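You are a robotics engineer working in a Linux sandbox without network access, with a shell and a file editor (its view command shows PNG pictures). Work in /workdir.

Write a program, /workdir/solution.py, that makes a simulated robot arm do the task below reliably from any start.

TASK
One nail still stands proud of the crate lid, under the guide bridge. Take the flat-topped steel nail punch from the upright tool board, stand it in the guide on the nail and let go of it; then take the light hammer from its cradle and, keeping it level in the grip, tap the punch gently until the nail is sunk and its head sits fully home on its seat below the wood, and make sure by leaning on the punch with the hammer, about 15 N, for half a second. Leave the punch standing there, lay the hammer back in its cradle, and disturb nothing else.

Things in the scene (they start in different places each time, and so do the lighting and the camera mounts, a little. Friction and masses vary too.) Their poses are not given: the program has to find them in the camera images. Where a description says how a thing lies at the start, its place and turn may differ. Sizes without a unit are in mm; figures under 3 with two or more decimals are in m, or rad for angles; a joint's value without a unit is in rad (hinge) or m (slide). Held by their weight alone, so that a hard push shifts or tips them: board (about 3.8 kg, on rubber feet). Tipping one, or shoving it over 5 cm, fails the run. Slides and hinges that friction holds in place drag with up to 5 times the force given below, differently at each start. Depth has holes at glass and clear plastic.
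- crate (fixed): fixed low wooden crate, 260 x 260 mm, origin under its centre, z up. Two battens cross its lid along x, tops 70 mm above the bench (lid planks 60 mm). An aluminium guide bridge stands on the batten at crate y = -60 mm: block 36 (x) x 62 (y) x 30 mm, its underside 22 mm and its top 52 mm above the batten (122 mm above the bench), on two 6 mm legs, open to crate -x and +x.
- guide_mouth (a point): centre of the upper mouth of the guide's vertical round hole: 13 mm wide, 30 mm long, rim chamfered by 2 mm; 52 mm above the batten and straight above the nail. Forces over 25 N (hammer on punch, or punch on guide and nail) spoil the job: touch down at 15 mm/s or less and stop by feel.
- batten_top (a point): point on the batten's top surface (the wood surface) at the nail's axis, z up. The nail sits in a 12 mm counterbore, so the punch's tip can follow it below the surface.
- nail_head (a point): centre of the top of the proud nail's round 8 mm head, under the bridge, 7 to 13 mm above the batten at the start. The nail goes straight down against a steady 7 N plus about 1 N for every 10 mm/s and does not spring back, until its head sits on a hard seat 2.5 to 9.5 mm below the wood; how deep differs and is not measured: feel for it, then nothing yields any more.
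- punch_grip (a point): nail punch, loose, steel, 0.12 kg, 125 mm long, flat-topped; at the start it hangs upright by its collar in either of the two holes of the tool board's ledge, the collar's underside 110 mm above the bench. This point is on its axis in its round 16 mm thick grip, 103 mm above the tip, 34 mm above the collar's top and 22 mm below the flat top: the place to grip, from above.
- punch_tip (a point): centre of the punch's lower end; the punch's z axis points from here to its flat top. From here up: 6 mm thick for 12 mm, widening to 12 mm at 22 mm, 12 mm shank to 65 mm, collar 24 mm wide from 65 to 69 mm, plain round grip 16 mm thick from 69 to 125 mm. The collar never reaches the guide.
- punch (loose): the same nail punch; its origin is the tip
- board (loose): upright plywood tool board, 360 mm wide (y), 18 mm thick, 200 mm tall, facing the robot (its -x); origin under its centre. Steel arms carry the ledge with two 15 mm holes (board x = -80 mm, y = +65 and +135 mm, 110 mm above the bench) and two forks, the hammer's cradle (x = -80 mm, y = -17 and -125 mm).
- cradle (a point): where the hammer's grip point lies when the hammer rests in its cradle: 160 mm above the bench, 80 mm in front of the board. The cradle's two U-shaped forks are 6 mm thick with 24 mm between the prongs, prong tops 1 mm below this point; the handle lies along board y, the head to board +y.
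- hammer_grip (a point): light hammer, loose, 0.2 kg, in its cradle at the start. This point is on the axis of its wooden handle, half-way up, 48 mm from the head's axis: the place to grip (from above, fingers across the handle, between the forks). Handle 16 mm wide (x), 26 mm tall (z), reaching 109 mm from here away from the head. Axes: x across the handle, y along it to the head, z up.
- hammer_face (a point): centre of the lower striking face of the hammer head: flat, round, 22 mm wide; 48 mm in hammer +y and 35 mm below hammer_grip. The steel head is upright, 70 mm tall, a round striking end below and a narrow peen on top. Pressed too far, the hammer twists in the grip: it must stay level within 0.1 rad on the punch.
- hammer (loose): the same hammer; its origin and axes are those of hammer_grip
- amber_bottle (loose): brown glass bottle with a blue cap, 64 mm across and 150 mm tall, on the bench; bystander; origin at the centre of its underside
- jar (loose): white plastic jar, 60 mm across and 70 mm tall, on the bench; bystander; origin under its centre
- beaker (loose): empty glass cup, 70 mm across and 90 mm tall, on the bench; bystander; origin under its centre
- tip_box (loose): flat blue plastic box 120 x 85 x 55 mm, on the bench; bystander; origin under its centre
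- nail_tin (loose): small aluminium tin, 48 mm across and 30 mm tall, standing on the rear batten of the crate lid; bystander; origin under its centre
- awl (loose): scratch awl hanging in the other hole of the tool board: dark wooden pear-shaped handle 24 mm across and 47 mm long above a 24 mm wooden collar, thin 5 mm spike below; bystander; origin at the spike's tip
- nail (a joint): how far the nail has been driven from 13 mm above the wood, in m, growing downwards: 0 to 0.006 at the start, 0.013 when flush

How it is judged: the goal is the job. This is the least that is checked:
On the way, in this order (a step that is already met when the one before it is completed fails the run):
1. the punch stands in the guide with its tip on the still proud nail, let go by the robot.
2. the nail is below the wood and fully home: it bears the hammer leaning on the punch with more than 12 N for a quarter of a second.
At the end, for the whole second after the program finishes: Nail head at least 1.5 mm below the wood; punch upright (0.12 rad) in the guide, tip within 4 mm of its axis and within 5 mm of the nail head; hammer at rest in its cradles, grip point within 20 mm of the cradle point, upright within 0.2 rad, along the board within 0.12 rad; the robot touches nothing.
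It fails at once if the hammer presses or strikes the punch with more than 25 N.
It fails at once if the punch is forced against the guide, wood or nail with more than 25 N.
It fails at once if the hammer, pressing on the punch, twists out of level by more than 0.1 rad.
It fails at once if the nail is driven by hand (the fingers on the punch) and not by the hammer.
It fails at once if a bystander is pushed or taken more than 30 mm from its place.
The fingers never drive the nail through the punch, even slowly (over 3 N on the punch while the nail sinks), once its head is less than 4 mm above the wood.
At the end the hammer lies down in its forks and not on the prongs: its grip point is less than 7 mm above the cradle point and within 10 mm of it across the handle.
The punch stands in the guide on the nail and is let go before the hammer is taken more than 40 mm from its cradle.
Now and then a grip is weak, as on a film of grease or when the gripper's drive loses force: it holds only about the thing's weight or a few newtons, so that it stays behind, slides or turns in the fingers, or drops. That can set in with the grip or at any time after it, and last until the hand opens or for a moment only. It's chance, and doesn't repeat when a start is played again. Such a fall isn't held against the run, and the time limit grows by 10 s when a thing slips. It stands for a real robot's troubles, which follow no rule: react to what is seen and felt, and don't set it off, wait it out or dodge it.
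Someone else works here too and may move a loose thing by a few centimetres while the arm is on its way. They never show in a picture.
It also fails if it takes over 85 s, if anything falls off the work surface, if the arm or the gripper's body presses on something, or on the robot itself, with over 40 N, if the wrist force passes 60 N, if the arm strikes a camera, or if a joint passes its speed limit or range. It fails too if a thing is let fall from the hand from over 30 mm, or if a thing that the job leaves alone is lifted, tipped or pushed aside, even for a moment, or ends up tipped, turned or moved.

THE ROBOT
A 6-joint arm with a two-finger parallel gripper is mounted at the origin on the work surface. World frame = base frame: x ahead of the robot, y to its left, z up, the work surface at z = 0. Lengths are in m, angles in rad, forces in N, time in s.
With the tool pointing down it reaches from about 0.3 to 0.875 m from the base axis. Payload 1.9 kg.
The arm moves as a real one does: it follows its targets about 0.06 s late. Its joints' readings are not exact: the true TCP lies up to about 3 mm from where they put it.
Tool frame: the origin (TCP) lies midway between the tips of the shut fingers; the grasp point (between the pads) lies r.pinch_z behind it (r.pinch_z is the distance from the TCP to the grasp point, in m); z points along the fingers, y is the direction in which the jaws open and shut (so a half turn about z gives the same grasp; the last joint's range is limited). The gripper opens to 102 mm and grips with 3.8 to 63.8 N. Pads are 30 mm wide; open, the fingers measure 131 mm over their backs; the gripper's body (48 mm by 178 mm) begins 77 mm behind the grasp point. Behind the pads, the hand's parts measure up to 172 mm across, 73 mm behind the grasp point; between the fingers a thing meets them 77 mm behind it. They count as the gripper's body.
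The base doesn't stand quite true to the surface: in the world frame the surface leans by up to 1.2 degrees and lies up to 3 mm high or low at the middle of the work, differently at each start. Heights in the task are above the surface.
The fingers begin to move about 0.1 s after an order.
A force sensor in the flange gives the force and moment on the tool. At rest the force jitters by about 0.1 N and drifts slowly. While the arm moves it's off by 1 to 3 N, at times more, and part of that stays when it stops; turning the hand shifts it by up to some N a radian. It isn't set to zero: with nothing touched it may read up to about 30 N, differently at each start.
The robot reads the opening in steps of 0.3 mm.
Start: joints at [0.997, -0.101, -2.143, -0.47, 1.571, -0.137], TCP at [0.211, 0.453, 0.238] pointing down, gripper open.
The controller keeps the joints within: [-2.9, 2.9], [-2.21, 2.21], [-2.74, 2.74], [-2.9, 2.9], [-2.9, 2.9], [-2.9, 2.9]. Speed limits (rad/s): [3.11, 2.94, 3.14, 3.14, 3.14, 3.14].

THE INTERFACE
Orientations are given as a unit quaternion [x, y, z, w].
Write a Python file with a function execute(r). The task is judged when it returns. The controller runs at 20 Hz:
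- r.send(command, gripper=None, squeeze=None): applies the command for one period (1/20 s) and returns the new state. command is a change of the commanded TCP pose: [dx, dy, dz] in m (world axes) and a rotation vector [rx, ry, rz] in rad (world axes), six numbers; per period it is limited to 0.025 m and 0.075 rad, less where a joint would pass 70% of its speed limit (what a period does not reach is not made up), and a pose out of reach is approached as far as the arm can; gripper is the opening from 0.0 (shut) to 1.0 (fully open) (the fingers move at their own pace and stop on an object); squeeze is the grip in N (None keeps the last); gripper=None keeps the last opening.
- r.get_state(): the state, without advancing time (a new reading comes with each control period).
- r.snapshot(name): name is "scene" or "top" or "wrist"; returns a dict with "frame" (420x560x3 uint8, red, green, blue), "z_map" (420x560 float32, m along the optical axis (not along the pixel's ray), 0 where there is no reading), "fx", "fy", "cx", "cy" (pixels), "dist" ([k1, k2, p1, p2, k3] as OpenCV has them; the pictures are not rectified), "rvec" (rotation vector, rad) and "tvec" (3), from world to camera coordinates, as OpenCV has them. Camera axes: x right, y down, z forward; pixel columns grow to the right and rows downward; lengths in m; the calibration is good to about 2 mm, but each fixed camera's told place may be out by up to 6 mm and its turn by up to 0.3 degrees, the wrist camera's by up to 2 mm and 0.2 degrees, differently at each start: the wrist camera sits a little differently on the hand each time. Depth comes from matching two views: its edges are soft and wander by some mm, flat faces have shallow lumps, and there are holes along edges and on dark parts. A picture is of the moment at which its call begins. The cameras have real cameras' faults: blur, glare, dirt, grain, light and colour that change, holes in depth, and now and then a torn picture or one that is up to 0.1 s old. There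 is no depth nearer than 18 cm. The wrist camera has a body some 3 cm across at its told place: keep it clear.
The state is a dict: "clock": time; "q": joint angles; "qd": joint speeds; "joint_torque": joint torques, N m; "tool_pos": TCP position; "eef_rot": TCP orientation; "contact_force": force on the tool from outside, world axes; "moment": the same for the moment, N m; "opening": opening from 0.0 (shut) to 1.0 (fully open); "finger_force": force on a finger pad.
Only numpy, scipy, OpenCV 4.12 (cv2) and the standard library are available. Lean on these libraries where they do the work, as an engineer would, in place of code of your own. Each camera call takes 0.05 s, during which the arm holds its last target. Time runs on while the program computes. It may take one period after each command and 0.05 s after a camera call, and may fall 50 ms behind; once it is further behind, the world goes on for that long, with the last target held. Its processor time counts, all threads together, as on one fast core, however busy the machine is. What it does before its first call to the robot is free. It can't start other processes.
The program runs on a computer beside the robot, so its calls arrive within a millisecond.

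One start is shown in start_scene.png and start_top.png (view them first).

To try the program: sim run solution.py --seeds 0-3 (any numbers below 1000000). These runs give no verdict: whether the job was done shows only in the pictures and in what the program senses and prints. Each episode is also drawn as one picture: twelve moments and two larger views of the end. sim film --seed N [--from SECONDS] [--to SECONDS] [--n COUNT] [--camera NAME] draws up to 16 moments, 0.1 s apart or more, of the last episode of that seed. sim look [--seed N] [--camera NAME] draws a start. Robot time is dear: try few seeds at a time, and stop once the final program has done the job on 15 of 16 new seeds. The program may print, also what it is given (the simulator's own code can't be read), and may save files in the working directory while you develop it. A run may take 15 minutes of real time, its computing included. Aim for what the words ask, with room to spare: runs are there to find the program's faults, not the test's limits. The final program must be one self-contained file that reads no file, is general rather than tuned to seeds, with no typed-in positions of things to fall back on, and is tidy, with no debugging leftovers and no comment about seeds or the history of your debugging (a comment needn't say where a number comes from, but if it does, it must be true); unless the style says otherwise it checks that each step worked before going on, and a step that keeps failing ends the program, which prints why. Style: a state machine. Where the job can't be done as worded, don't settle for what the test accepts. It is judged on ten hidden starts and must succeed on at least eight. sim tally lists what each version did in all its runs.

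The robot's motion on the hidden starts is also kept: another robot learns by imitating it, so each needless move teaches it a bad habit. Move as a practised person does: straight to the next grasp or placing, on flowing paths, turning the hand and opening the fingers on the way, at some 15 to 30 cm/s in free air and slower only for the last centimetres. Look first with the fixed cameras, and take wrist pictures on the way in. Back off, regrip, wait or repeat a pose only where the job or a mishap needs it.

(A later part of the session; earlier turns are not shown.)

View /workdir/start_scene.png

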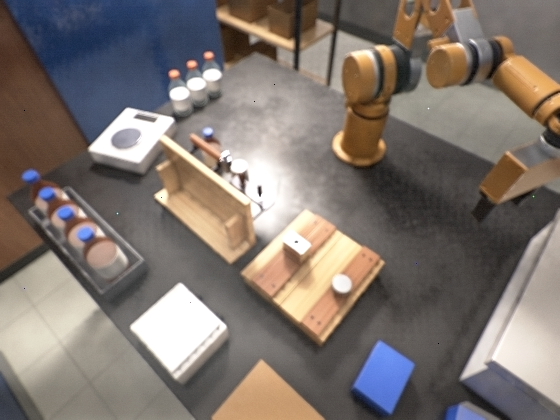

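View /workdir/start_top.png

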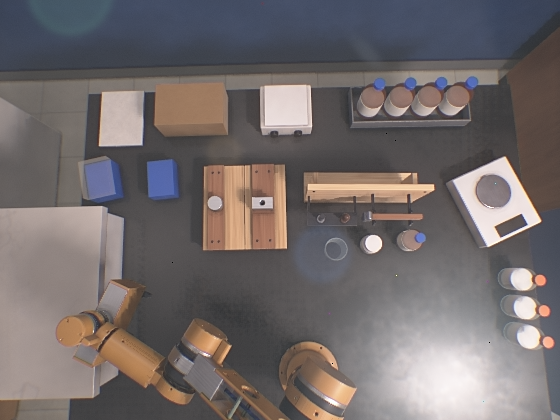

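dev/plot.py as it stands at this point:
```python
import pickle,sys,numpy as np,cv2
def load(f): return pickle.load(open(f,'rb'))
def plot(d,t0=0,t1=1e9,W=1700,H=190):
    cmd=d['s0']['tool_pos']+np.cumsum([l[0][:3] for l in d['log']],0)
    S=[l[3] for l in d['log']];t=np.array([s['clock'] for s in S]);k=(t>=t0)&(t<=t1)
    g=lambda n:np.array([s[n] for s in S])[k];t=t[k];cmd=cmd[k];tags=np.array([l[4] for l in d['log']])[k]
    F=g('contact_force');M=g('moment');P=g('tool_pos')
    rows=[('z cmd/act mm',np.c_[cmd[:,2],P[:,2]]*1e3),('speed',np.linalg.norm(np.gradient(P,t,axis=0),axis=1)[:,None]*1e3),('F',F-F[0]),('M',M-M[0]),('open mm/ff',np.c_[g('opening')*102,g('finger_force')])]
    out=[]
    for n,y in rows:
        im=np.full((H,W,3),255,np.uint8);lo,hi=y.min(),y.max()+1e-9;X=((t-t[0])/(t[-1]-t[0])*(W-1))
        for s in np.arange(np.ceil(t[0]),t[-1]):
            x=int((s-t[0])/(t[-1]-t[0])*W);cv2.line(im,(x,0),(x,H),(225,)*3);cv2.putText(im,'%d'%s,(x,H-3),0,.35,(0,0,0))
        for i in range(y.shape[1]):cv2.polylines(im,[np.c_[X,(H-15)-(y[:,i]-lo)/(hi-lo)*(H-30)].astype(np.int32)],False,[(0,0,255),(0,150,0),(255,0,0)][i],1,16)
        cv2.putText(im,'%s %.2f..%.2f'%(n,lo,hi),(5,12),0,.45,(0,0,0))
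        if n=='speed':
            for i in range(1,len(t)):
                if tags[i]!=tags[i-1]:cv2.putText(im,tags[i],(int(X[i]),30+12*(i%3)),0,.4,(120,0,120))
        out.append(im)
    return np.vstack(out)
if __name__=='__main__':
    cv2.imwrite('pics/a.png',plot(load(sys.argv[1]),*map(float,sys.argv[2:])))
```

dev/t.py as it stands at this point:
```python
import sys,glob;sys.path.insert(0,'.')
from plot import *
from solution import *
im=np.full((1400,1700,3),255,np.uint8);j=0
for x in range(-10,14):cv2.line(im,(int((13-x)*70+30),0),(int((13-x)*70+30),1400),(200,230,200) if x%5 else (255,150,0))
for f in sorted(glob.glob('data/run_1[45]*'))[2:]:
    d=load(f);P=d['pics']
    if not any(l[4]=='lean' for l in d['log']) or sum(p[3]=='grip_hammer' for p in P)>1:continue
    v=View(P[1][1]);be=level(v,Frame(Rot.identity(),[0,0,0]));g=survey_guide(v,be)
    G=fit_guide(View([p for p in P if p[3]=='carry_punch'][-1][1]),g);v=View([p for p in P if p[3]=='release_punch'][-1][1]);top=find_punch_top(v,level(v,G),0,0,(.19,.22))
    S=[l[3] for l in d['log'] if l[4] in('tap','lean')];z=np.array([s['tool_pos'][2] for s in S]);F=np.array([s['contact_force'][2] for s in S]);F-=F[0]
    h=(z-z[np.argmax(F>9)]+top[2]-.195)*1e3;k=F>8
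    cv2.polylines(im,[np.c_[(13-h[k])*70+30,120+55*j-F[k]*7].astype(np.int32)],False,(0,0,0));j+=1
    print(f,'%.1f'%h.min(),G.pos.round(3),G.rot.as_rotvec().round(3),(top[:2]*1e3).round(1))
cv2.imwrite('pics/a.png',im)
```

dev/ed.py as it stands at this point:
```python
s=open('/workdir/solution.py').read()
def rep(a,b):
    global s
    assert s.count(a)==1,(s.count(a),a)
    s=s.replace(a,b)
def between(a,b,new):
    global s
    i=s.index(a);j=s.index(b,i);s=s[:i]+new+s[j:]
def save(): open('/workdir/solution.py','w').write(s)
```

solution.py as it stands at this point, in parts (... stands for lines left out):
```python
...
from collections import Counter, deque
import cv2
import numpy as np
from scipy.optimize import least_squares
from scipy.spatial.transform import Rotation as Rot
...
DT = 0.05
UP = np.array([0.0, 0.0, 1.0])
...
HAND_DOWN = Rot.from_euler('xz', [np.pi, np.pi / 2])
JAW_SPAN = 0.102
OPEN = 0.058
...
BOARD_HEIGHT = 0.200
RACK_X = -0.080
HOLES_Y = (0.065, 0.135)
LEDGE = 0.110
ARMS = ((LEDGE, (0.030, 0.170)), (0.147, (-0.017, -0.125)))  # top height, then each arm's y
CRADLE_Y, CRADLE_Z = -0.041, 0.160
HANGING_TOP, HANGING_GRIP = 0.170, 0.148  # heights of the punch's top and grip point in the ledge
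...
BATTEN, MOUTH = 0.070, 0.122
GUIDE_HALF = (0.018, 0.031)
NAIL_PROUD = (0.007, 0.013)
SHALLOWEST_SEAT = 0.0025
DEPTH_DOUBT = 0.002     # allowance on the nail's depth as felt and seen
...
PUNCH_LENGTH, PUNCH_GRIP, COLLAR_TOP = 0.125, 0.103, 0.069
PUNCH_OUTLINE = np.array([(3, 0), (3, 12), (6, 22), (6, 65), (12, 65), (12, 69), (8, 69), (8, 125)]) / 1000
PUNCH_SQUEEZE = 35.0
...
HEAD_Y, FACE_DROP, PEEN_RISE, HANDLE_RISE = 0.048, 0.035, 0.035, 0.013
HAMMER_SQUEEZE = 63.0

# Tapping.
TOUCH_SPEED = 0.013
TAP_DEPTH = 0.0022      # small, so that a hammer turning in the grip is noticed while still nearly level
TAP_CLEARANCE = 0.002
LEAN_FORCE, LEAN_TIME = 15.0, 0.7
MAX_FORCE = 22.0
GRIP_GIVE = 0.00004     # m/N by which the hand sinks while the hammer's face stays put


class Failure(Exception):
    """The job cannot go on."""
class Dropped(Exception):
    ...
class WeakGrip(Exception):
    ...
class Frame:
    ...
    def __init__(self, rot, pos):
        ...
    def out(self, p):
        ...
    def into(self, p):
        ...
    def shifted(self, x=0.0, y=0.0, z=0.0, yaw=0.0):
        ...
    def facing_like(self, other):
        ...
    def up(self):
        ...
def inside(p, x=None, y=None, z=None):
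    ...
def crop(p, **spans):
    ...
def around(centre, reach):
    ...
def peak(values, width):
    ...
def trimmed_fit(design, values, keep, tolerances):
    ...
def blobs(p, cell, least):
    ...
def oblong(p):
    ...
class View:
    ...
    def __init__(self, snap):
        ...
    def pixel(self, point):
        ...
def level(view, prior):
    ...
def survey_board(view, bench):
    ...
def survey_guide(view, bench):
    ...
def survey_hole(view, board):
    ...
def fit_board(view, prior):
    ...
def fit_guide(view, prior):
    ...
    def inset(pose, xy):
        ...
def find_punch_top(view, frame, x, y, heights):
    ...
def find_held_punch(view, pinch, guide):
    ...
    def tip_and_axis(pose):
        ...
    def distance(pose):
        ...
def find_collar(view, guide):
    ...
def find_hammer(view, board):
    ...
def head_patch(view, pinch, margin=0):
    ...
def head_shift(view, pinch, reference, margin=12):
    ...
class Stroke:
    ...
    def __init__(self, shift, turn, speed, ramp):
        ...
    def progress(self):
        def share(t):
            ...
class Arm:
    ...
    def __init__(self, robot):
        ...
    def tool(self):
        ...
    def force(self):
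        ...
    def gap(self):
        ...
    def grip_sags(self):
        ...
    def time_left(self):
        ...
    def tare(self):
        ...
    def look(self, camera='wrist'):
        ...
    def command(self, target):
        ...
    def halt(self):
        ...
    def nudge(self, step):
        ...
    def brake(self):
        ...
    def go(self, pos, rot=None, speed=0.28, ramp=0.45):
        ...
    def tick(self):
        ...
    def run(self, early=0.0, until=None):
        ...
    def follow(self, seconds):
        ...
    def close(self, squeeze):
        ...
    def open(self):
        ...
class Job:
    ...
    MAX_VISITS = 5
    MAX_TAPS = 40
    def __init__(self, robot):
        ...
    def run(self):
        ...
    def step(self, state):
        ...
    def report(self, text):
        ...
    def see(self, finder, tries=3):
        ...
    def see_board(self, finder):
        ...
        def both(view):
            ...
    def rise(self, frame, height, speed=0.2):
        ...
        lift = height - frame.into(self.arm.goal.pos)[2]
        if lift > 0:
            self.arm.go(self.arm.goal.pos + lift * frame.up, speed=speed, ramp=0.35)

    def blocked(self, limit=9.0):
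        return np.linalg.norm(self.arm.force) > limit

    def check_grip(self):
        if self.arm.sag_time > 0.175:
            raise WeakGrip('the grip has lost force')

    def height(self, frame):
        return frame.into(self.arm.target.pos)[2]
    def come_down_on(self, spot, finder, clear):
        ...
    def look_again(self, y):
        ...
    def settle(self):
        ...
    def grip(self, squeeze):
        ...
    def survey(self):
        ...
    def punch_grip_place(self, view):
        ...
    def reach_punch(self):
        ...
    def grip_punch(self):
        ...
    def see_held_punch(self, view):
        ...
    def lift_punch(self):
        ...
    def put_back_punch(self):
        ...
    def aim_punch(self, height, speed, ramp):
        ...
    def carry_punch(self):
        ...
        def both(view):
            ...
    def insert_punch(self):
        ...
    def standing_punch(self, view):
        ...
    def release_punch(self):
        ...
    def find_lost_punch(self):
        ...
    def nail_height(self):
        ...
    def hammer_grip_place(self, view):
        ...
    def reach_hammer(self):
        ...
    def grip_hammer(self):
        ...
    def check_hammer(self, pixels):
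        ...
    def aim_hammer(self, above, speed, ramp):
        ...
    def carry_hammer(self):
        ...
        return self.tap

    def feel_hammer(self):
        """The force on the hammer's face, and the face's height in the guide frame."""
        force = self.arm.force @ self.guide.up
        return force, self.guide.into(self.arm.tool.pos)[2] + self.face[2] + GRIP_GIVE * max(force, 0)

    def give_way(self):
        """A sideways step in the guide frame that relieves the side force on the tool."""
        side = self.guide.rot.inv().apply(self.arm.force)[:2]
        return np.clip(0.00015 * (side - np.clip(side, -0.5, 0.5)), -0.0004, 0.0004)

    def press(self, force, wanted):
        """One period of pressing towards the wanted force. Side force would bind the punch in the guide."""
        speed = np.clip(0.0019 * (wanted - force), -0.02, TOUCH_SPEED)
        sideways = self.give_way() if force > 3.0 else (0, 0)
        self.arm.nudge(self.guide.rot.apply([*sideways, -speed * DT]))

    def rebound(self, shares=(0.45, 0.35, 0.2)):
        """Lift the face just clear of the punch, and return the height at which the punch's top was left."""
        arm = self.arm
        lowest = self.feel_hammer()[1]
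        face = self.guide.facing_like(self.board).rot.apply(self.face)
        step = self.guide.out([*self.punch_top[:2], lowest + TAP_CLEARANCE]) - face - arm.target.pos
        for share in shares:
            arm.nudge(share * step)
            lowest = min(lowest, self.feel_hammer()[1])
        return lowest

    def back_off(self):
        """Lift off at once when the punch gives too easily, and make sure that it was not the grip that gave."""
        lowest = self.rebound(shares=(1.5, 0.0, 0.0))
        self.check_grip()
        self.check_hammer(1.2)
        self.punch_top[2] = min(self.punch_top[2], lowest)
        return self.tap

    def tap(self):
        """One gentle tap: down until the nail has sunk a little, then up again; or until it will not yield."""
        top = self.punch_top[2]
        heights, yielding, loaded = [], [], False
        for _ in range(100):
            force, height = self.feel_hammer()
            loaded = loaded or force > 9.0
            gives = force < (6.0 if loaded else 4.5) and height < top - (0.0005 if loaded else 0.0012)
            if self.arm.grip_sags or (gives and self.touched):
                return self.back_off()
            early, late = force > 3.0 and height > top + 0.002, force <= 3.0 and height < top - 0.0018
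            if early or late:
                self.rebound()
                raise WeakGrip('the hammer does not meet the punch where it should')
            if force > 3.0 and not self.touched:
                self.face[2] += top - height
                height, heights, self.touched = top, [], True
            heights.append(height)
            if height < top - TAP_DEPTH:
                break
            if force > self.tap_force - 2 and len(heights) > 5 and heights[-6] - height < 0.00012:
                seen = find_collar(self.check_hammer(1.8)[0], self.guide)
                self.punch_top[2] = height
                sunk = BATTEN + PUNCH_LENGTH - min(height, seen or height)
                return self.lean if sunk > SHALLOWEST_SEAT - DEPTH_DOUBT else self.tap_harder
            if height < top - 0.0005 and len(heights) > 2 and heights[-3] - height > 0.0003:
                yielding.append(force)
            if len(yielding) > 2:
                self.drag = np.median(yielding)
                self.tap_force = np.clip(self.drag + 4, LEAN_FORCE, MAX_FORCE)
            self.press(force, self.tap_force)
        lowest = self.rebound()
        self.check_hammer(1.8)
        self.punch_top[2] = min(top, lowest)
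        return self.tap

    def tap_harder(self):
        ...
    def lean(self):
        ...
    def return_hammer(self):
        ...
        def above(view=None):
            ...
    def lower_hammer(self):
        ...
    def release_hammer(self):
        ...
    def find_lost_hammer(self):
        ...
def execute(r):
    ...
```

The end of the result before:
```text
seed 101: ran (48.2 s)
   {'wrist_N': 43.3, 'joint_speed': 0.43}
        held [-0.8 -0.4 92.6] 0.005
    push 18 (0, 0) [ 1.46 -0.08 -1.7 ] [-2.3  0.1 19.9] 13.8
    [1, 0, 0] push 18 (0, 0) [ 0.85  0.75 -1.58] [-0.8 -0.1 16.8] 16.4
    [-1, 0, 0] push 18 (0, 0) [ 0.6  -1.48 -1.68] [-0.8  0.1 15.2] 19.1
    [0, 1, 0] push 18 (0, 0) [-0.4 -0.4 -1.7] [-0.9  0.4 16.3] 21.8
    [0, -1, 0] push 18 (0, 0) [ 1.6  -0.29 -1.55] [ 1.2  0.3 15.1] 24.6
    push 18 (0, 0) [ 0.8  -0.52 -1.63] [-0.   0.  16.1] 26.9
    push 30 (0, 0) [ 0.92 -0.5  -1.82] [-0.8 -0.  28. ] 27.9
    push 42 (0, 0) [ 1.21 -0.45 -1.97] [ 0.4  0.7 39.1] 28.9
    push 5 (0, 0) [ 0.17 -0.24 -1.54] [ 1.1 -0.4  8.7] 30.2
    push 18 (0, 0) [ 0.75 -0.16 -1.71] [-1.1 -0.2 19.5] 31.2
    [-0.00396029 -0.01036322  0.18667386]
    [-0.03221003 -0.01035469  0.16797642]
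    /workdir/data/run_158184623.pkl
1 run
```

```bash
cd /workdir; cat > dev/t.py <<'E'
import sys,glob;sys.path.insert(0,'.')
from plot import *
from solution import *
d=load('data/run_158184623.pkl');P=d['pics'];v=View(P[1][1]);g=survey_guide(v,level(v,Frame(Rot.identity(),[0,0,0])))
G=fit_guide(View([p for p in P if p[3]=='carry_punch'][-1][1]),g);S=[p for p in P if p[3]=='side'];rows=[]
for k in(0,3):
    v=View(S[k][1]);u,w=v.pixel(G.out([0,0,.07]));img=np.mean([S[k+i][1]['frame'] for i in range(3)],0).astype(np.uint8)
    a=cv2.resize(img[w-25:w+25,u-25:u+25,::-1],None,fx=11,fy=11,interpolation=cv2.INTER_CUBIC)
    H=np.full(420*560,np.nan);H[v.valid]=G.into(v.points)[:,2]-.07;H=H.reshape(420,560)[w-25:w+25,u-25:u+25]
    c=cv2.applyColorMap(np.nan_to_num(np.clip((H+.006)/.009*255,0,255)).astype(np.uint8),cv2.COLORMAP_TURBO);c[np.isnan(H)]=0
    rows.append(np.hstack([cv2.resize(img[...,::-1],(733,550))[:,90:640],a,cv2.resize(c,None,fx=11,fy=11,interpolation=0)]))
cv2.imwrite('pics/a.png',np.vstack(rows))
E
python3 dev/t.py
```

View /workdir/pics/a.png

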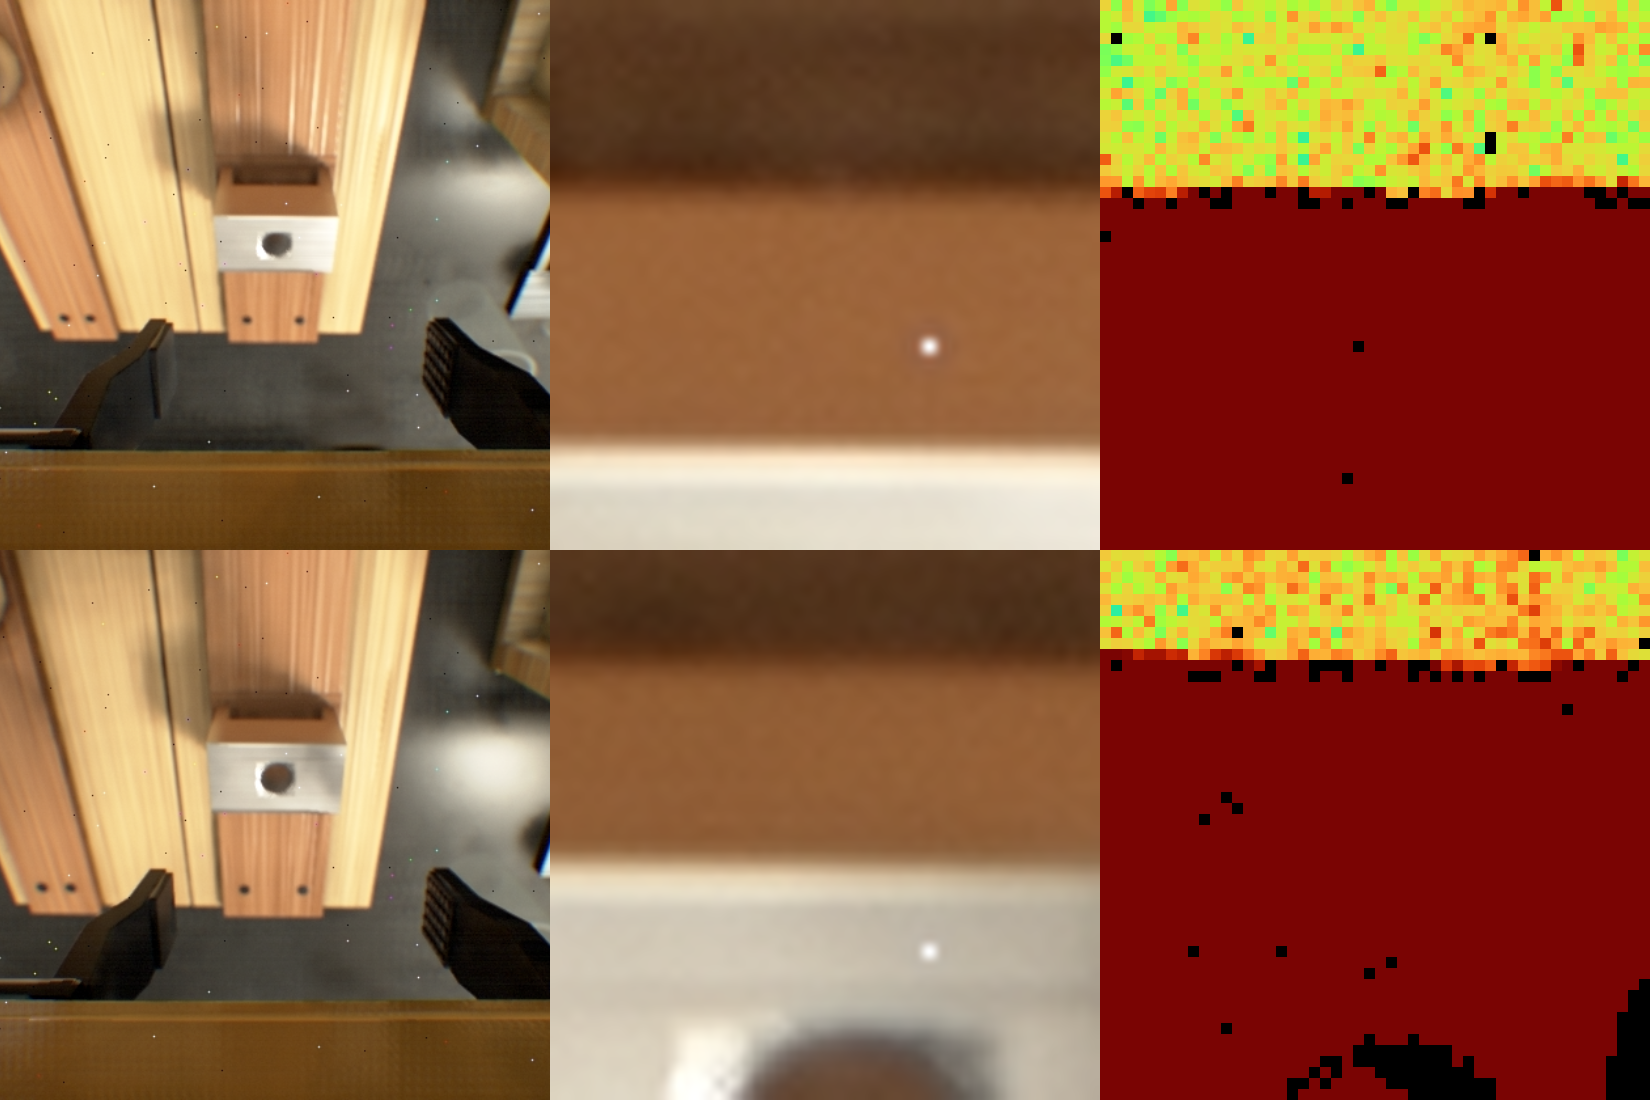

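```bash
cd /workdir; cat > dev/p.py <<'E'
from ed import *
rep('''force <= 3.0 and height < top - 0.0018
            if early or late:
                self.rebound()
''','''force <= 3.0 and height < top - 0.0013
            if early or late:
                self.rebound(SNATCH)
''')
rep("self.rebound(shares=(1.5, 0.0, 0.0))","self.rebound(SNATCH)")
rep("def rebound(self, shares=(0.45, 0.35, 0.2)):","def rebound(self, shares=BOUNCE):")
rep("LEAN_FORCE, LEAN_TIME","BOUNCE, SNATCH = (0.45, 0.35, 0.2), (1.5, 0.0, 0.0)  # shares of the lift in three periods: calm, and at once\nFEEL_FORCE = 5.0\nLEAN_FORCE, LEAN_TIME")
rep("self.press(force, self.tap_force)\n","self.press(force, self.tap_force if self.touched else FEEL_FORCE)\n")
rep('''            if force > self.tap_force - 2 and len(heights) > 5 and heights[-6] - height < 0.00012:
''','''            still = len(heights) > 5 and heights[-6] - height < 0.00012
            if still and force > self.tap_force - 2 and np.hypot(*self.side_force()) < 1.5:
''')
rep('''    def give_way(self):
        """A sideways step in the guide frame that relieves the side force on the tool."""
        side = self.guide.rot.inv().apply(self.arm.force)[:2]
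''','''    def give_way(self):
        """A sideways step in the guide frame that relieves the side force on the tool."""
        side = self.side_force()
''')
i=s.index
import ed
a=ed.s.index('    def give_way');b=ed.s.index('    def press(');blk=ed.s[a:b];ed.s=ed.s[:a]+ed.s[b:]
rep('    def check_grip(self):','''    def side_force(self):
        return self.guide.rot.inv().apply(self.arm.force)[:2]

'''+blk+'    def check_grip(self):')
save()
E
python3 dev/p.py; cat > dev/t.py <<'E'
import sys,glob;sys.path.insert(0,'.')
from plot import *
np.set_printoptions(precision=1,suppress=True,linewidth=200)
for f in sorted(glob.glob('data/run_15*')):
    d=load(f);L=d['log'];i=[k for k,l in enumerate(L) if l[4]=='tap']
    if not i:continue
    F=np.array([l[3]['contact_force'] for l in L]);Z=F[i[0]-4:i[0]].mean(0);G=F[i]-Z;free=G[G[:,2]<2]
    print(np.median(free,0),free[:,2].max().round(1),G[:5,2],'peak',G[:,2].max().round(1))
E
python3 dev/t.py
```

```text
[-0.3  0.2  0.2] 1.6 [-0.2  0.4  0.5  0.1  0.4] peak 17.3
[-0.  -0.1 -0.2] 1.2 [0.1 0.4 0.3 0.2 0.1] peak 16.8
[-0.1 -0.1  0.2] 1.7 [0.4 0.3 0.6 0.3 0.4] peak 18.7
[-0.  -0.   0.1] 1.1 [-0.   0.3  0.2  0.3  0.3] peak 18.3
[ 0.  -0.  -0.3] 2.0 [-0.2 -0.1  0.1  0.2 -0.1] peak 14.2
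[-0.5  0.2 -0.1] 1.2 [-0.1  0.1  0.3  0.1 -0.2] peak 14.6
[ 0.2 -0.  -0.1] 0.9 [0.  0.7 0.4 0.7 0.2] peak 16.1
[ 0.   0.4 -0.5] 0.4 [-0.1 -1.  -0.  -0.3 -0.3] peak 16.8
[-0.1 -0.1  0. ] 2.0 [-0.   0.3  0.4 -0.1 -0.4] peak 17.6
[ 0.1 -0.2  0.3] 1.8 [-0.2  0.2  0.3  0.5  0.2] peak 14.9
[-0.1  0.1  0.1] 0.8 [0.4 0.4 0.5 0.6 0.1] peak 17.6
[0.1 0.6 0.1] 1.5 [0.7 1.  0.6 0.9 0.5] peak 16.0
[-0.2 -0.2  0.1] 1.7 [ 0.1  0.   0.1 -0.1  0.1] peak 16.2
[ 0.5  0.4 -0.2] 0.7 [-0.3  0.3  0.3  0.2  0.4] peak 17.4
[-0.  -0.1 -0.1] 0.7 [-0.   0.   0.3 -0.1 -0.4] peak 18.0
[ 0.2 -0.3 -0.4] 0.9 [-0.4 -0.2  0.2 -0.2  0.2] peak 17.4
[ 0.3 -0.  -0.1] 2.0 [ 0.1 -0.   0.2  0.4  0.1] peak 19.1
```

```bash
cd /workdir; awk 'length>120' solution.py; python3 -c "import solution"; sim run solution.py --seeds 200-207 | grep -v 'printed:' | sed 's/peaks (forces.*limit)://'
```

```text
seed 200: ran (32.05 s)
   {'wrist_N': 15.44, 'joint_speed': 0.28}
     12.4 s: the punch stands on the nail, 8.1 mm above the wood
     25.6 s: the nail is home, about 3.8 mm deep, under 15.0 N
     30.8 s: the hammer is back in its cradle
seed 201: ran (35.5 s)
   {'wrist_N': 14.94, 'joint_speed': 0.29}
     13.2 s: the punch stands on the nail, 9.3 mm above the wood
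     28.6 s: the nail is home, about 8.4 mm deep, under 15.1 N
     34.2 s: the hammer is back in its cradle
seed 202: ran (32.2 s)
   {'wrist_N': 15.7, 'joint_speed': 0.27}
     12.1 s: the punch stands on the nail, 9.8 mm above the wood
     25.9 s: the nail is home, about 3.7 mm deep, under 15.0 N
     30.9 s: the hammer is back in its cradle
seed 203: ran (36.6 s)
   {'wrist_N': 14.29, 'joint_speed': 0.29}
     12.6 s: the punch stands on the nail, 9.4 mm above the wood
     16.2 s: the grip has lost force; putting it down to grip again
     30.4 s: the nail is home, about 4.9 mm deep, under 15.1 N
     35.3 s: the hammer is back in its cradle
seed 204: ran (32.95 s)
   {'wrist_N': 14.98, 'joint_speed': 0.27}
     12.1 s: the punch stands on the nail, 9.4 mm above the wood
     26.8 s: the nail is home, about 8.6 mm deep, under 14.9 N
     31.6 s: the hammer is back in its cradle
seed 205: ran (40.5 s)
   {'wrist_N': 16.88, 'joint_speed': 0.31}
     13.0 s: the punch stands on the nail, 6.9 mm above the wood
     18.1 s: the grip has lost force; putting it down to grip again
     33.9 s: the nail is home, about 6.8 mm deep, under 14.9 N
     39.2 s: the hammer is back in its cradle
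seed 206: ran (30.75 s)
   {'wrist_N': 14.09, 'joint_speed': 0.29}
     11.9 s: the punch stands on the nail, 11.4 mm above the wood
     24.3 s: the nail is home, about 1.4 mm deep, under 15.0 N
     29.4 s: the hammer is back in its cradle
seed 207: ran (32.1 s)
   {'wrist_N': 15.01, 'joint_speed': 0.28}
     12.9 s: the punch stands on the nail, 6.9 mm above the wood
     25.4 s: the nail is home, about 2.0 mm deep, under 15.0 N
     30.8 s: the hammer is back in its cradle
seed 200 drawn, picture: /workdir/pics/film_57_200.png
seed 201 drawn, picture: /workdir/pics/film_57_201.png
seed 202 drawn, picture: /workdir/pics/film_57_202.png
seed 203 drawn, picture: /workdir/pics/film_57_203.png
seed 204 drawn, picture: /workdir/pics/film_57_204.png
seed 205 drawn, picture: /workdir/pics/film_57_205.png
seed 206 drawn, picture: /workdir/pics/film_57_206.png
seed 207 drawn, picture: /workdir/pics/film_57_207.png
8 run
```

View /workdir/pics/film_57_205.png

```bash
cd /workdir; sim run solution.py --seeds 208-215 | grep -v 'printed:' | sed 's/peaks (forces.*limit)://'
```

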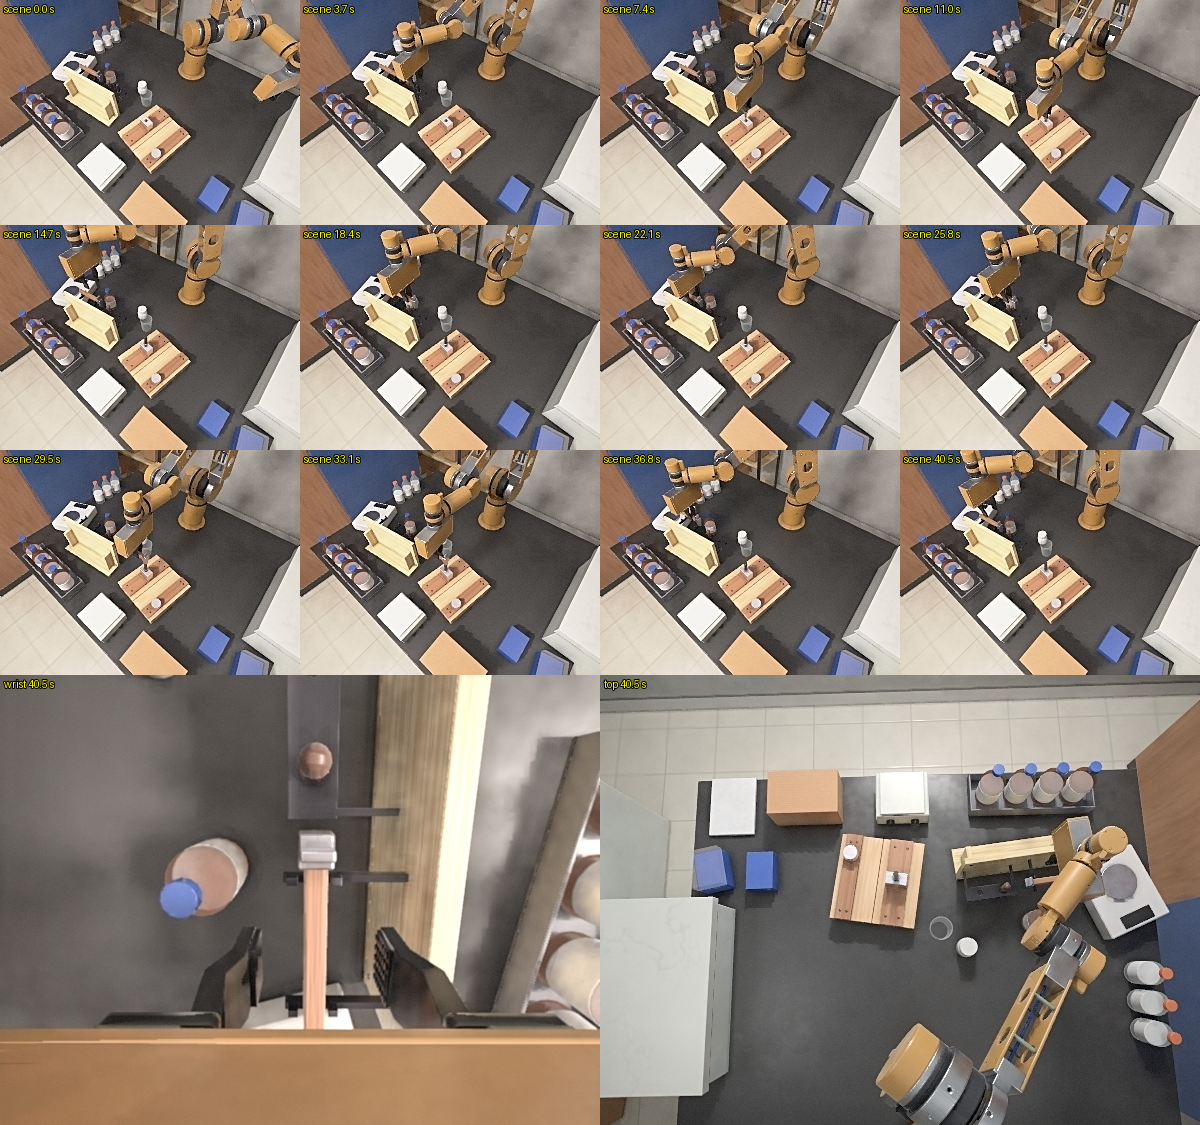

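```text
seed 208: ran (30.6 s)
   {'wrist_N': 15.95, 'joint_speed': 0.27}
     12.4 s: the punch stands on the nail, 8.3 mm above the wood
     24.2 s: the nail is home, about 1.8 mm deep, under 14.8 N
     29.3 s: the hammer is back in its cradle
seed 209: ran (33.4 s)
   {'wrist_N': 16.16, 'joint_speed': 0.31}
     12.9 s: the punch stands on the nail, 8.5 mm above the wood
     26.6 s: the nail is home, about 4.0 mm deep, under 14.8 N
     32.1 s: the hammer is back in its cradle
seed 210: ran (32.9 s)
   {'wrist_N': 15.76, 'joint_speed': 0.27}
     12.6 s: the punch stands on the nail, 7.6 mm above the wood
     26.5 s: the nail is home, about 7.1 mm deep, under 14.9 N
     31.6 s: the hammer is back in its cradle
seed 211: ran (30.5 s)
   {'wrist_N': 15.69, 'joint_speed': 0.29}
     12.6 s: the punch stands on the nail, 7.7 mm above the wood
     24.2 s: the nail is home, about 2.7 mm deep, under 15.0 N
     29.2 s: the hammer is back in its cradle
seed 212: ran (33.15 s)
   {'wrist_N': 15.19, 'joint_speed': 0.31}
     13.2 s: the punch stands on the nail, 8.3 mm above the wood
     26.4 s: the nail is home, about 2.9 mm deep, under 14.5 N
     31.9 s: the hammer is back in its cradle
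seed 213: ran (32.2 s)
   {'wrist_N': 15.64, 'joint_speed': 0.3}
     12.8 s: the punch stands on the nail, 7.8 mm above the wood
     25.4 s: the nail is home, about 2.4 mm deep, under 14.6 N
     30.9 s: the hammer is back in its cradle
seed 214: ran (32.7 s)
   {'wrist_N': 15.29, 'joint_speed': 0.31}
     12.9 s: the punch stands on the nail, 9.4 mm above the wood
     26.0 s: the nail is home, about 3.0 mm deep, under 15.0 N
     31.4 s: the hammer is back in its cradle
seed 215: ran (32.2 s)
   {'wrist_N': 15.86, 'joint_speed': 0.27}
     12.1 s: the punch stands on the nail, 9.2 mm above the wood
     25.9 s: the nail is home, about 6.0 mm deep, under 14.9 N
     30.9 s: the hammer is back in its cradle
seed 208 drawn, picture: /workdir/pics/film_65_208.png
seed 209 drawn, picture: /workdir/pics/film_65_209.png
seed 210 drawn, picture: /workdir/pics/film_65_210.png
seed 211 drawn, picture: /workdir/pics/film_65_211.png
seed 212 drawn, picture: /workdir/pics/film_65_212.png
seed 213 drawn, picture: /workdir/pics/film_65_213.png
seed 214 drawn, picture: /workdir/pics/film_65_214.png
seed 215 drawn, picture: /workdir/pics/film_65_215.png
8 run
```

```bash
cd /workdir; python3 - <<'E'
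import cv2,glob,numpy as np
T=[]
for s in range(200,216):
    im=cv2.imread(glob.glob(f'pics/film_*_{s}.png')[0]);w=im[730:1030,200:420];t=im[790:1010,680:1120]
    T.append(np.hstack([cv2.resize(w,(140,190)),cv2.resize(t,(380,190))]))
cv2.imwrite('pics/a.png',np.vstack([np.hstack(T[i:i+4]) for i in range(0,16,4)]))
E
sim tally | tail -22; grep -n -i 'seed\|debug\|open(' solution.py | grep -v 'arm.open\|def open'; wc -l solution.py
```

View /workdir/pics/a.png

```text
versions 1-2: 9 runs
version 3, dev/e2.py: 2 runs, on seeds 0-1; peak wrist force 24 N, highest fall 0 mm, largest shift of a thing to be left alone 1 mm
version 4, dev/run.py: 4 runs, on seeds 2-5; peak wrist force 17 N, highest fall 0 mm, largest shift of a thing to be left alone 0 mm
version 5, dev/run.py: 6 runs, on seeds 6-11; peak wrist force 19 N, highest fall 0 mm, largest shift of a thing to be left alone 0 mm
version 6, dev/run.py: 6 runs, on seeds 6,9,12-15; peak wrist force 17 N, highest fall 0 mm, largest shift of a thing to be left alone 0 mm
version 7, dev/run.py: 4 runs, on seeds 16-19; peak wrist force 16 N, highest fall 0 mm, largest shift of a thing to be left alone 0 mm
version 8, dev/run.py: 1 runs, on seeds 16; peak wrist force 20 N, highest fall 0 mm, largest shift of a thing to be left alone 0 mm
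version 9, dev/run.py: 2 runs, on seeds 14,16; peak wrist force 63 N, highest fall 0 mm, largest shift of a thing to be left alone 0 mm
version 10, dev/run.py: 4 runs, on seeds 20-23; peak wrist force 16 N, highest fall 0 mm, largest shift of a thing to be left alone 0 mm
version 11, solution.py: 8 runs, on seeds 100-107; peak wrist force 16 N, highest fall 0 mm, largest shift of a thing to be left alone 0 mm
version 12, dev/run.py: 2 runs, on seeds 100-101; peak wrist force 17 N, highest fall 0 mm, largest shift of a thing to be left alone 0 mm
version 13, dev/run.py: 1 runs, on seeds 101; peak wrist force 43 N, highest fall 0 mm, largest shift of a thing to be left alone 0 mm
version 14, solution.py as it stands: 16 runs, on seeds 200-215; peak wrist force 17 N, highest fall 0 mm, largest shift of a thing to be left alone 0 mm
1062 solution.py
```

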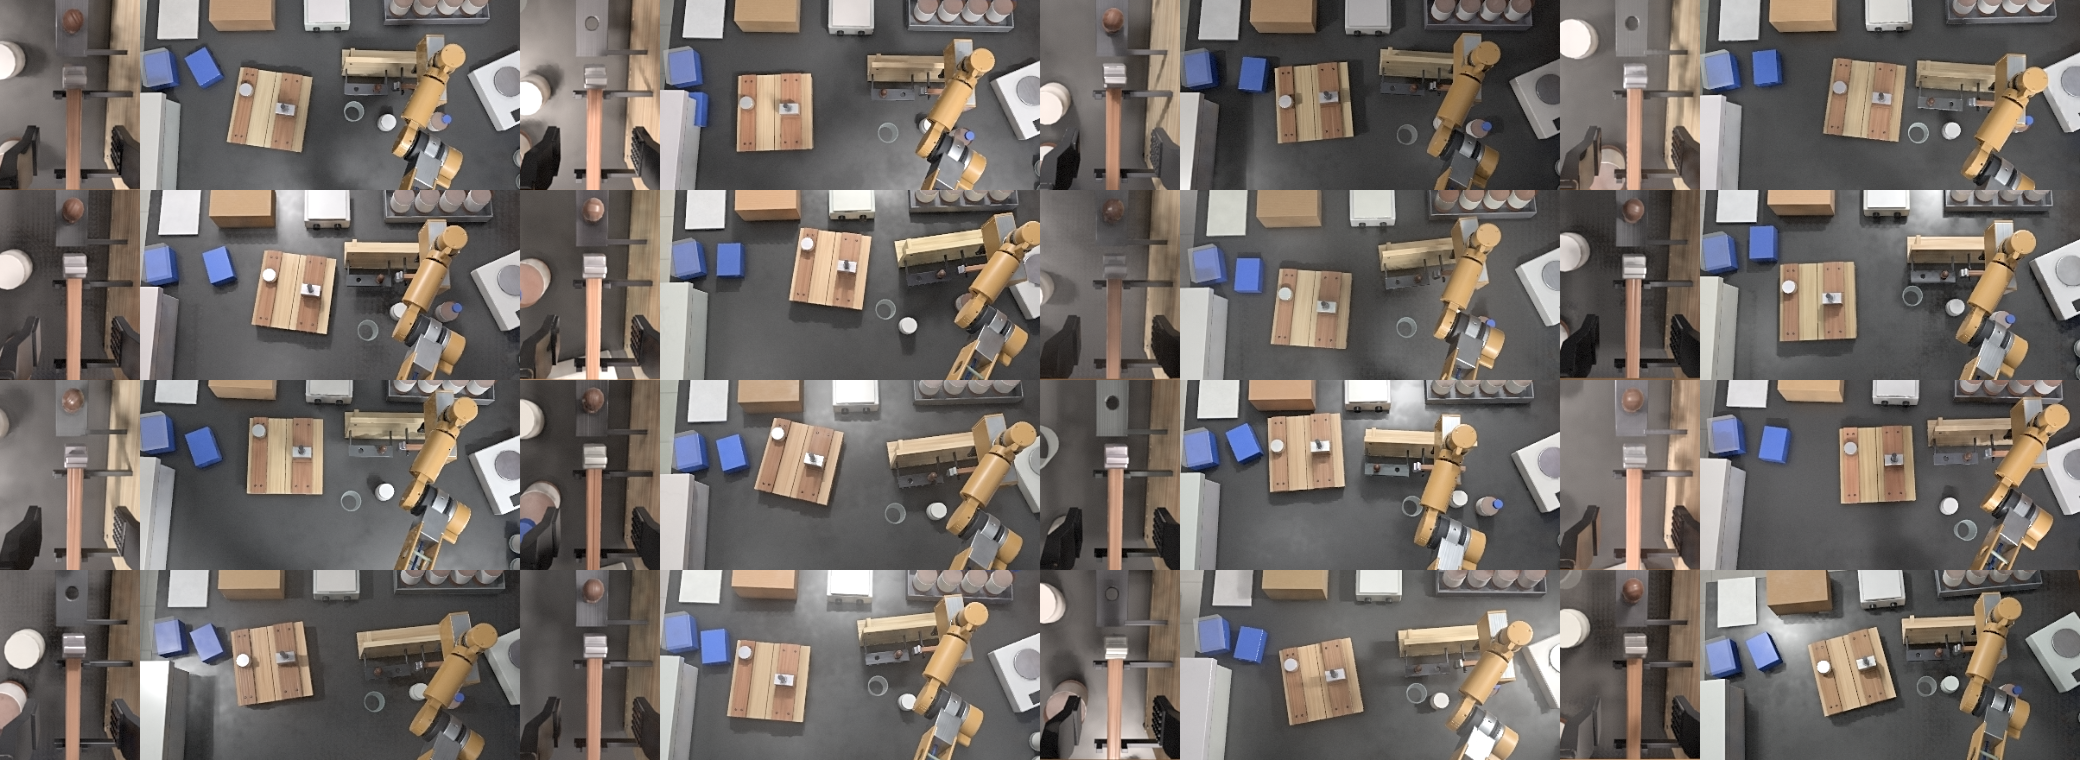

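```bash
cd /workdir; python3 - <<'E'
import ast,collections,re
s=open('solution.py').read();t=ast.parse(s)
for c in [t]+[n for n in t.body if isinstance(n,ast.ClassDef)]:
    N=[n.name for n in c.body if isinstance(n,(ast.FunctionDef,ast.ClassDef))]
    print(getattr(c,'name','module'),len(N),'dups',[k for k,v in collections.Counter(N).items() if v>1],'unused',[n for n in N if len(re.findall(r'\b'+n+r'\b',s))<2])
print([n for n in set(re.findall(r'\b[A-Z_]{3,}\b',s)) if len(re.findall(r'\b'+n+r'\b',s))<2])
E
sed -n 1,62p solution.py
```

```text
module 28 dups [] unused ['execute']
Failure 0 dups [] unused []
Dropped 0 dups [] unused []
WeakGrip 0 dups [] unused []
Frame 6 dups [] unused []
View 2 dups [] unused []
Stroke 2 dups [] unused []
Arm 18 dups [] unused []
Job 47 dups [] unused []
['TM_CCOEFF_NORMED']
"""Set a proud nail: stand the punch in the guide, tap it home with the hammer, stow the hammer.

The top camera gives rough poses, wrist depth pictures taken on the way in refine them, and
every contact is ended by feel. The job is a state machine: see Job.
"""
from collections import Counter, deque

import cv2
import numpy as np
from scipy.optimize import least_squares
from scipy.spatial.transform import Rotation as Rot

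cv2.setNumThreads(1)

DT = 0.05
UP = np.array([0.0, 0.0, 1.0])
# Fingers down, jaws along the board's x, wrist camera on the side of the hammer's head.
HAND_DOWN = Rot.from_euler('xz', [np.pi, np.pi / 2])
JAW_SPAN = 0.102
OPEN = 0.058

# Tool board, in its own frame (m).
BOARD_HEIGHT = 0.200
RACK_X = -0.080
HOLES_Y = (0.065, 0.135)
LEDGE = 0.110
ARMS = ((LEDGE, (0.030, 0.170)), (0.147, (-0.017, -0.125)))  # top height, then each arm's y
CRADLE_Y, CRADLE_Z = -0.041, 0.160
HANGING_TOP, HANGING_GRIP = 0.170, 0.148  # heights of the punch's top and grip point in the ledge

# Crate: heights above the bench, and the nail's range above the batten.
BATTEN, MOUTH = 0.070, 0.122
GUIDE_HALF = (0.018, 0.031)
NAIL_PROUD = (0.007, 0.013)
SHALLOWEST_SEAT = 0.0025
DEPTH_DOUBT = 0.002     # allowance on the nail's depth as felt and seen

# Punch: distances from its tip, and its outline as (radius, distance from the tip).
PUNCH_LENGTH, PUNCH_GRIP, COLLAR_TOP = 0.125, 0.103, 0.069
PUNCH_OUTLINE = np.array([(3, 0), (3, 12), (6, 22), (6, 65), (12, 65), (12, 69), (8, 69), (8, 125)]) / 1000
PUNCH_SQUEEZE = 35.0

# Hammer, from its grip point.
HEAD_Y, FACE_DROP, PEEN_RISE, HANDLE_RISE = 0.048, 0.035, 0.035, 0.013
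HAMMER_SQUEEZE = 63.0

# Tapping.
TOUCH_SPEED = 0.013
TAP_DEPTH = 0.0022      # small, so that a hammer turning in the grip is noticed while still nearly level
TAP_CLEARANCE = 0.002
BOUNCE, SNATCH = (0.45, 0.35, 0.2), (1.5, 0.0, 0.0)  # shares of the lift in three periods: calm, and at once
FEEL_FORCE = 5.0
LEAN_FORCE, LEAN_TIME = 15.0, 0.7
MAX_FORCE = 22.0
GRIP_GIVE = 0.00004     # m/N by which the hand sinks while the hammer's face stays put


class Failure(Exception):
    """The job cannot go on."""


class Dropped(Exception):
```

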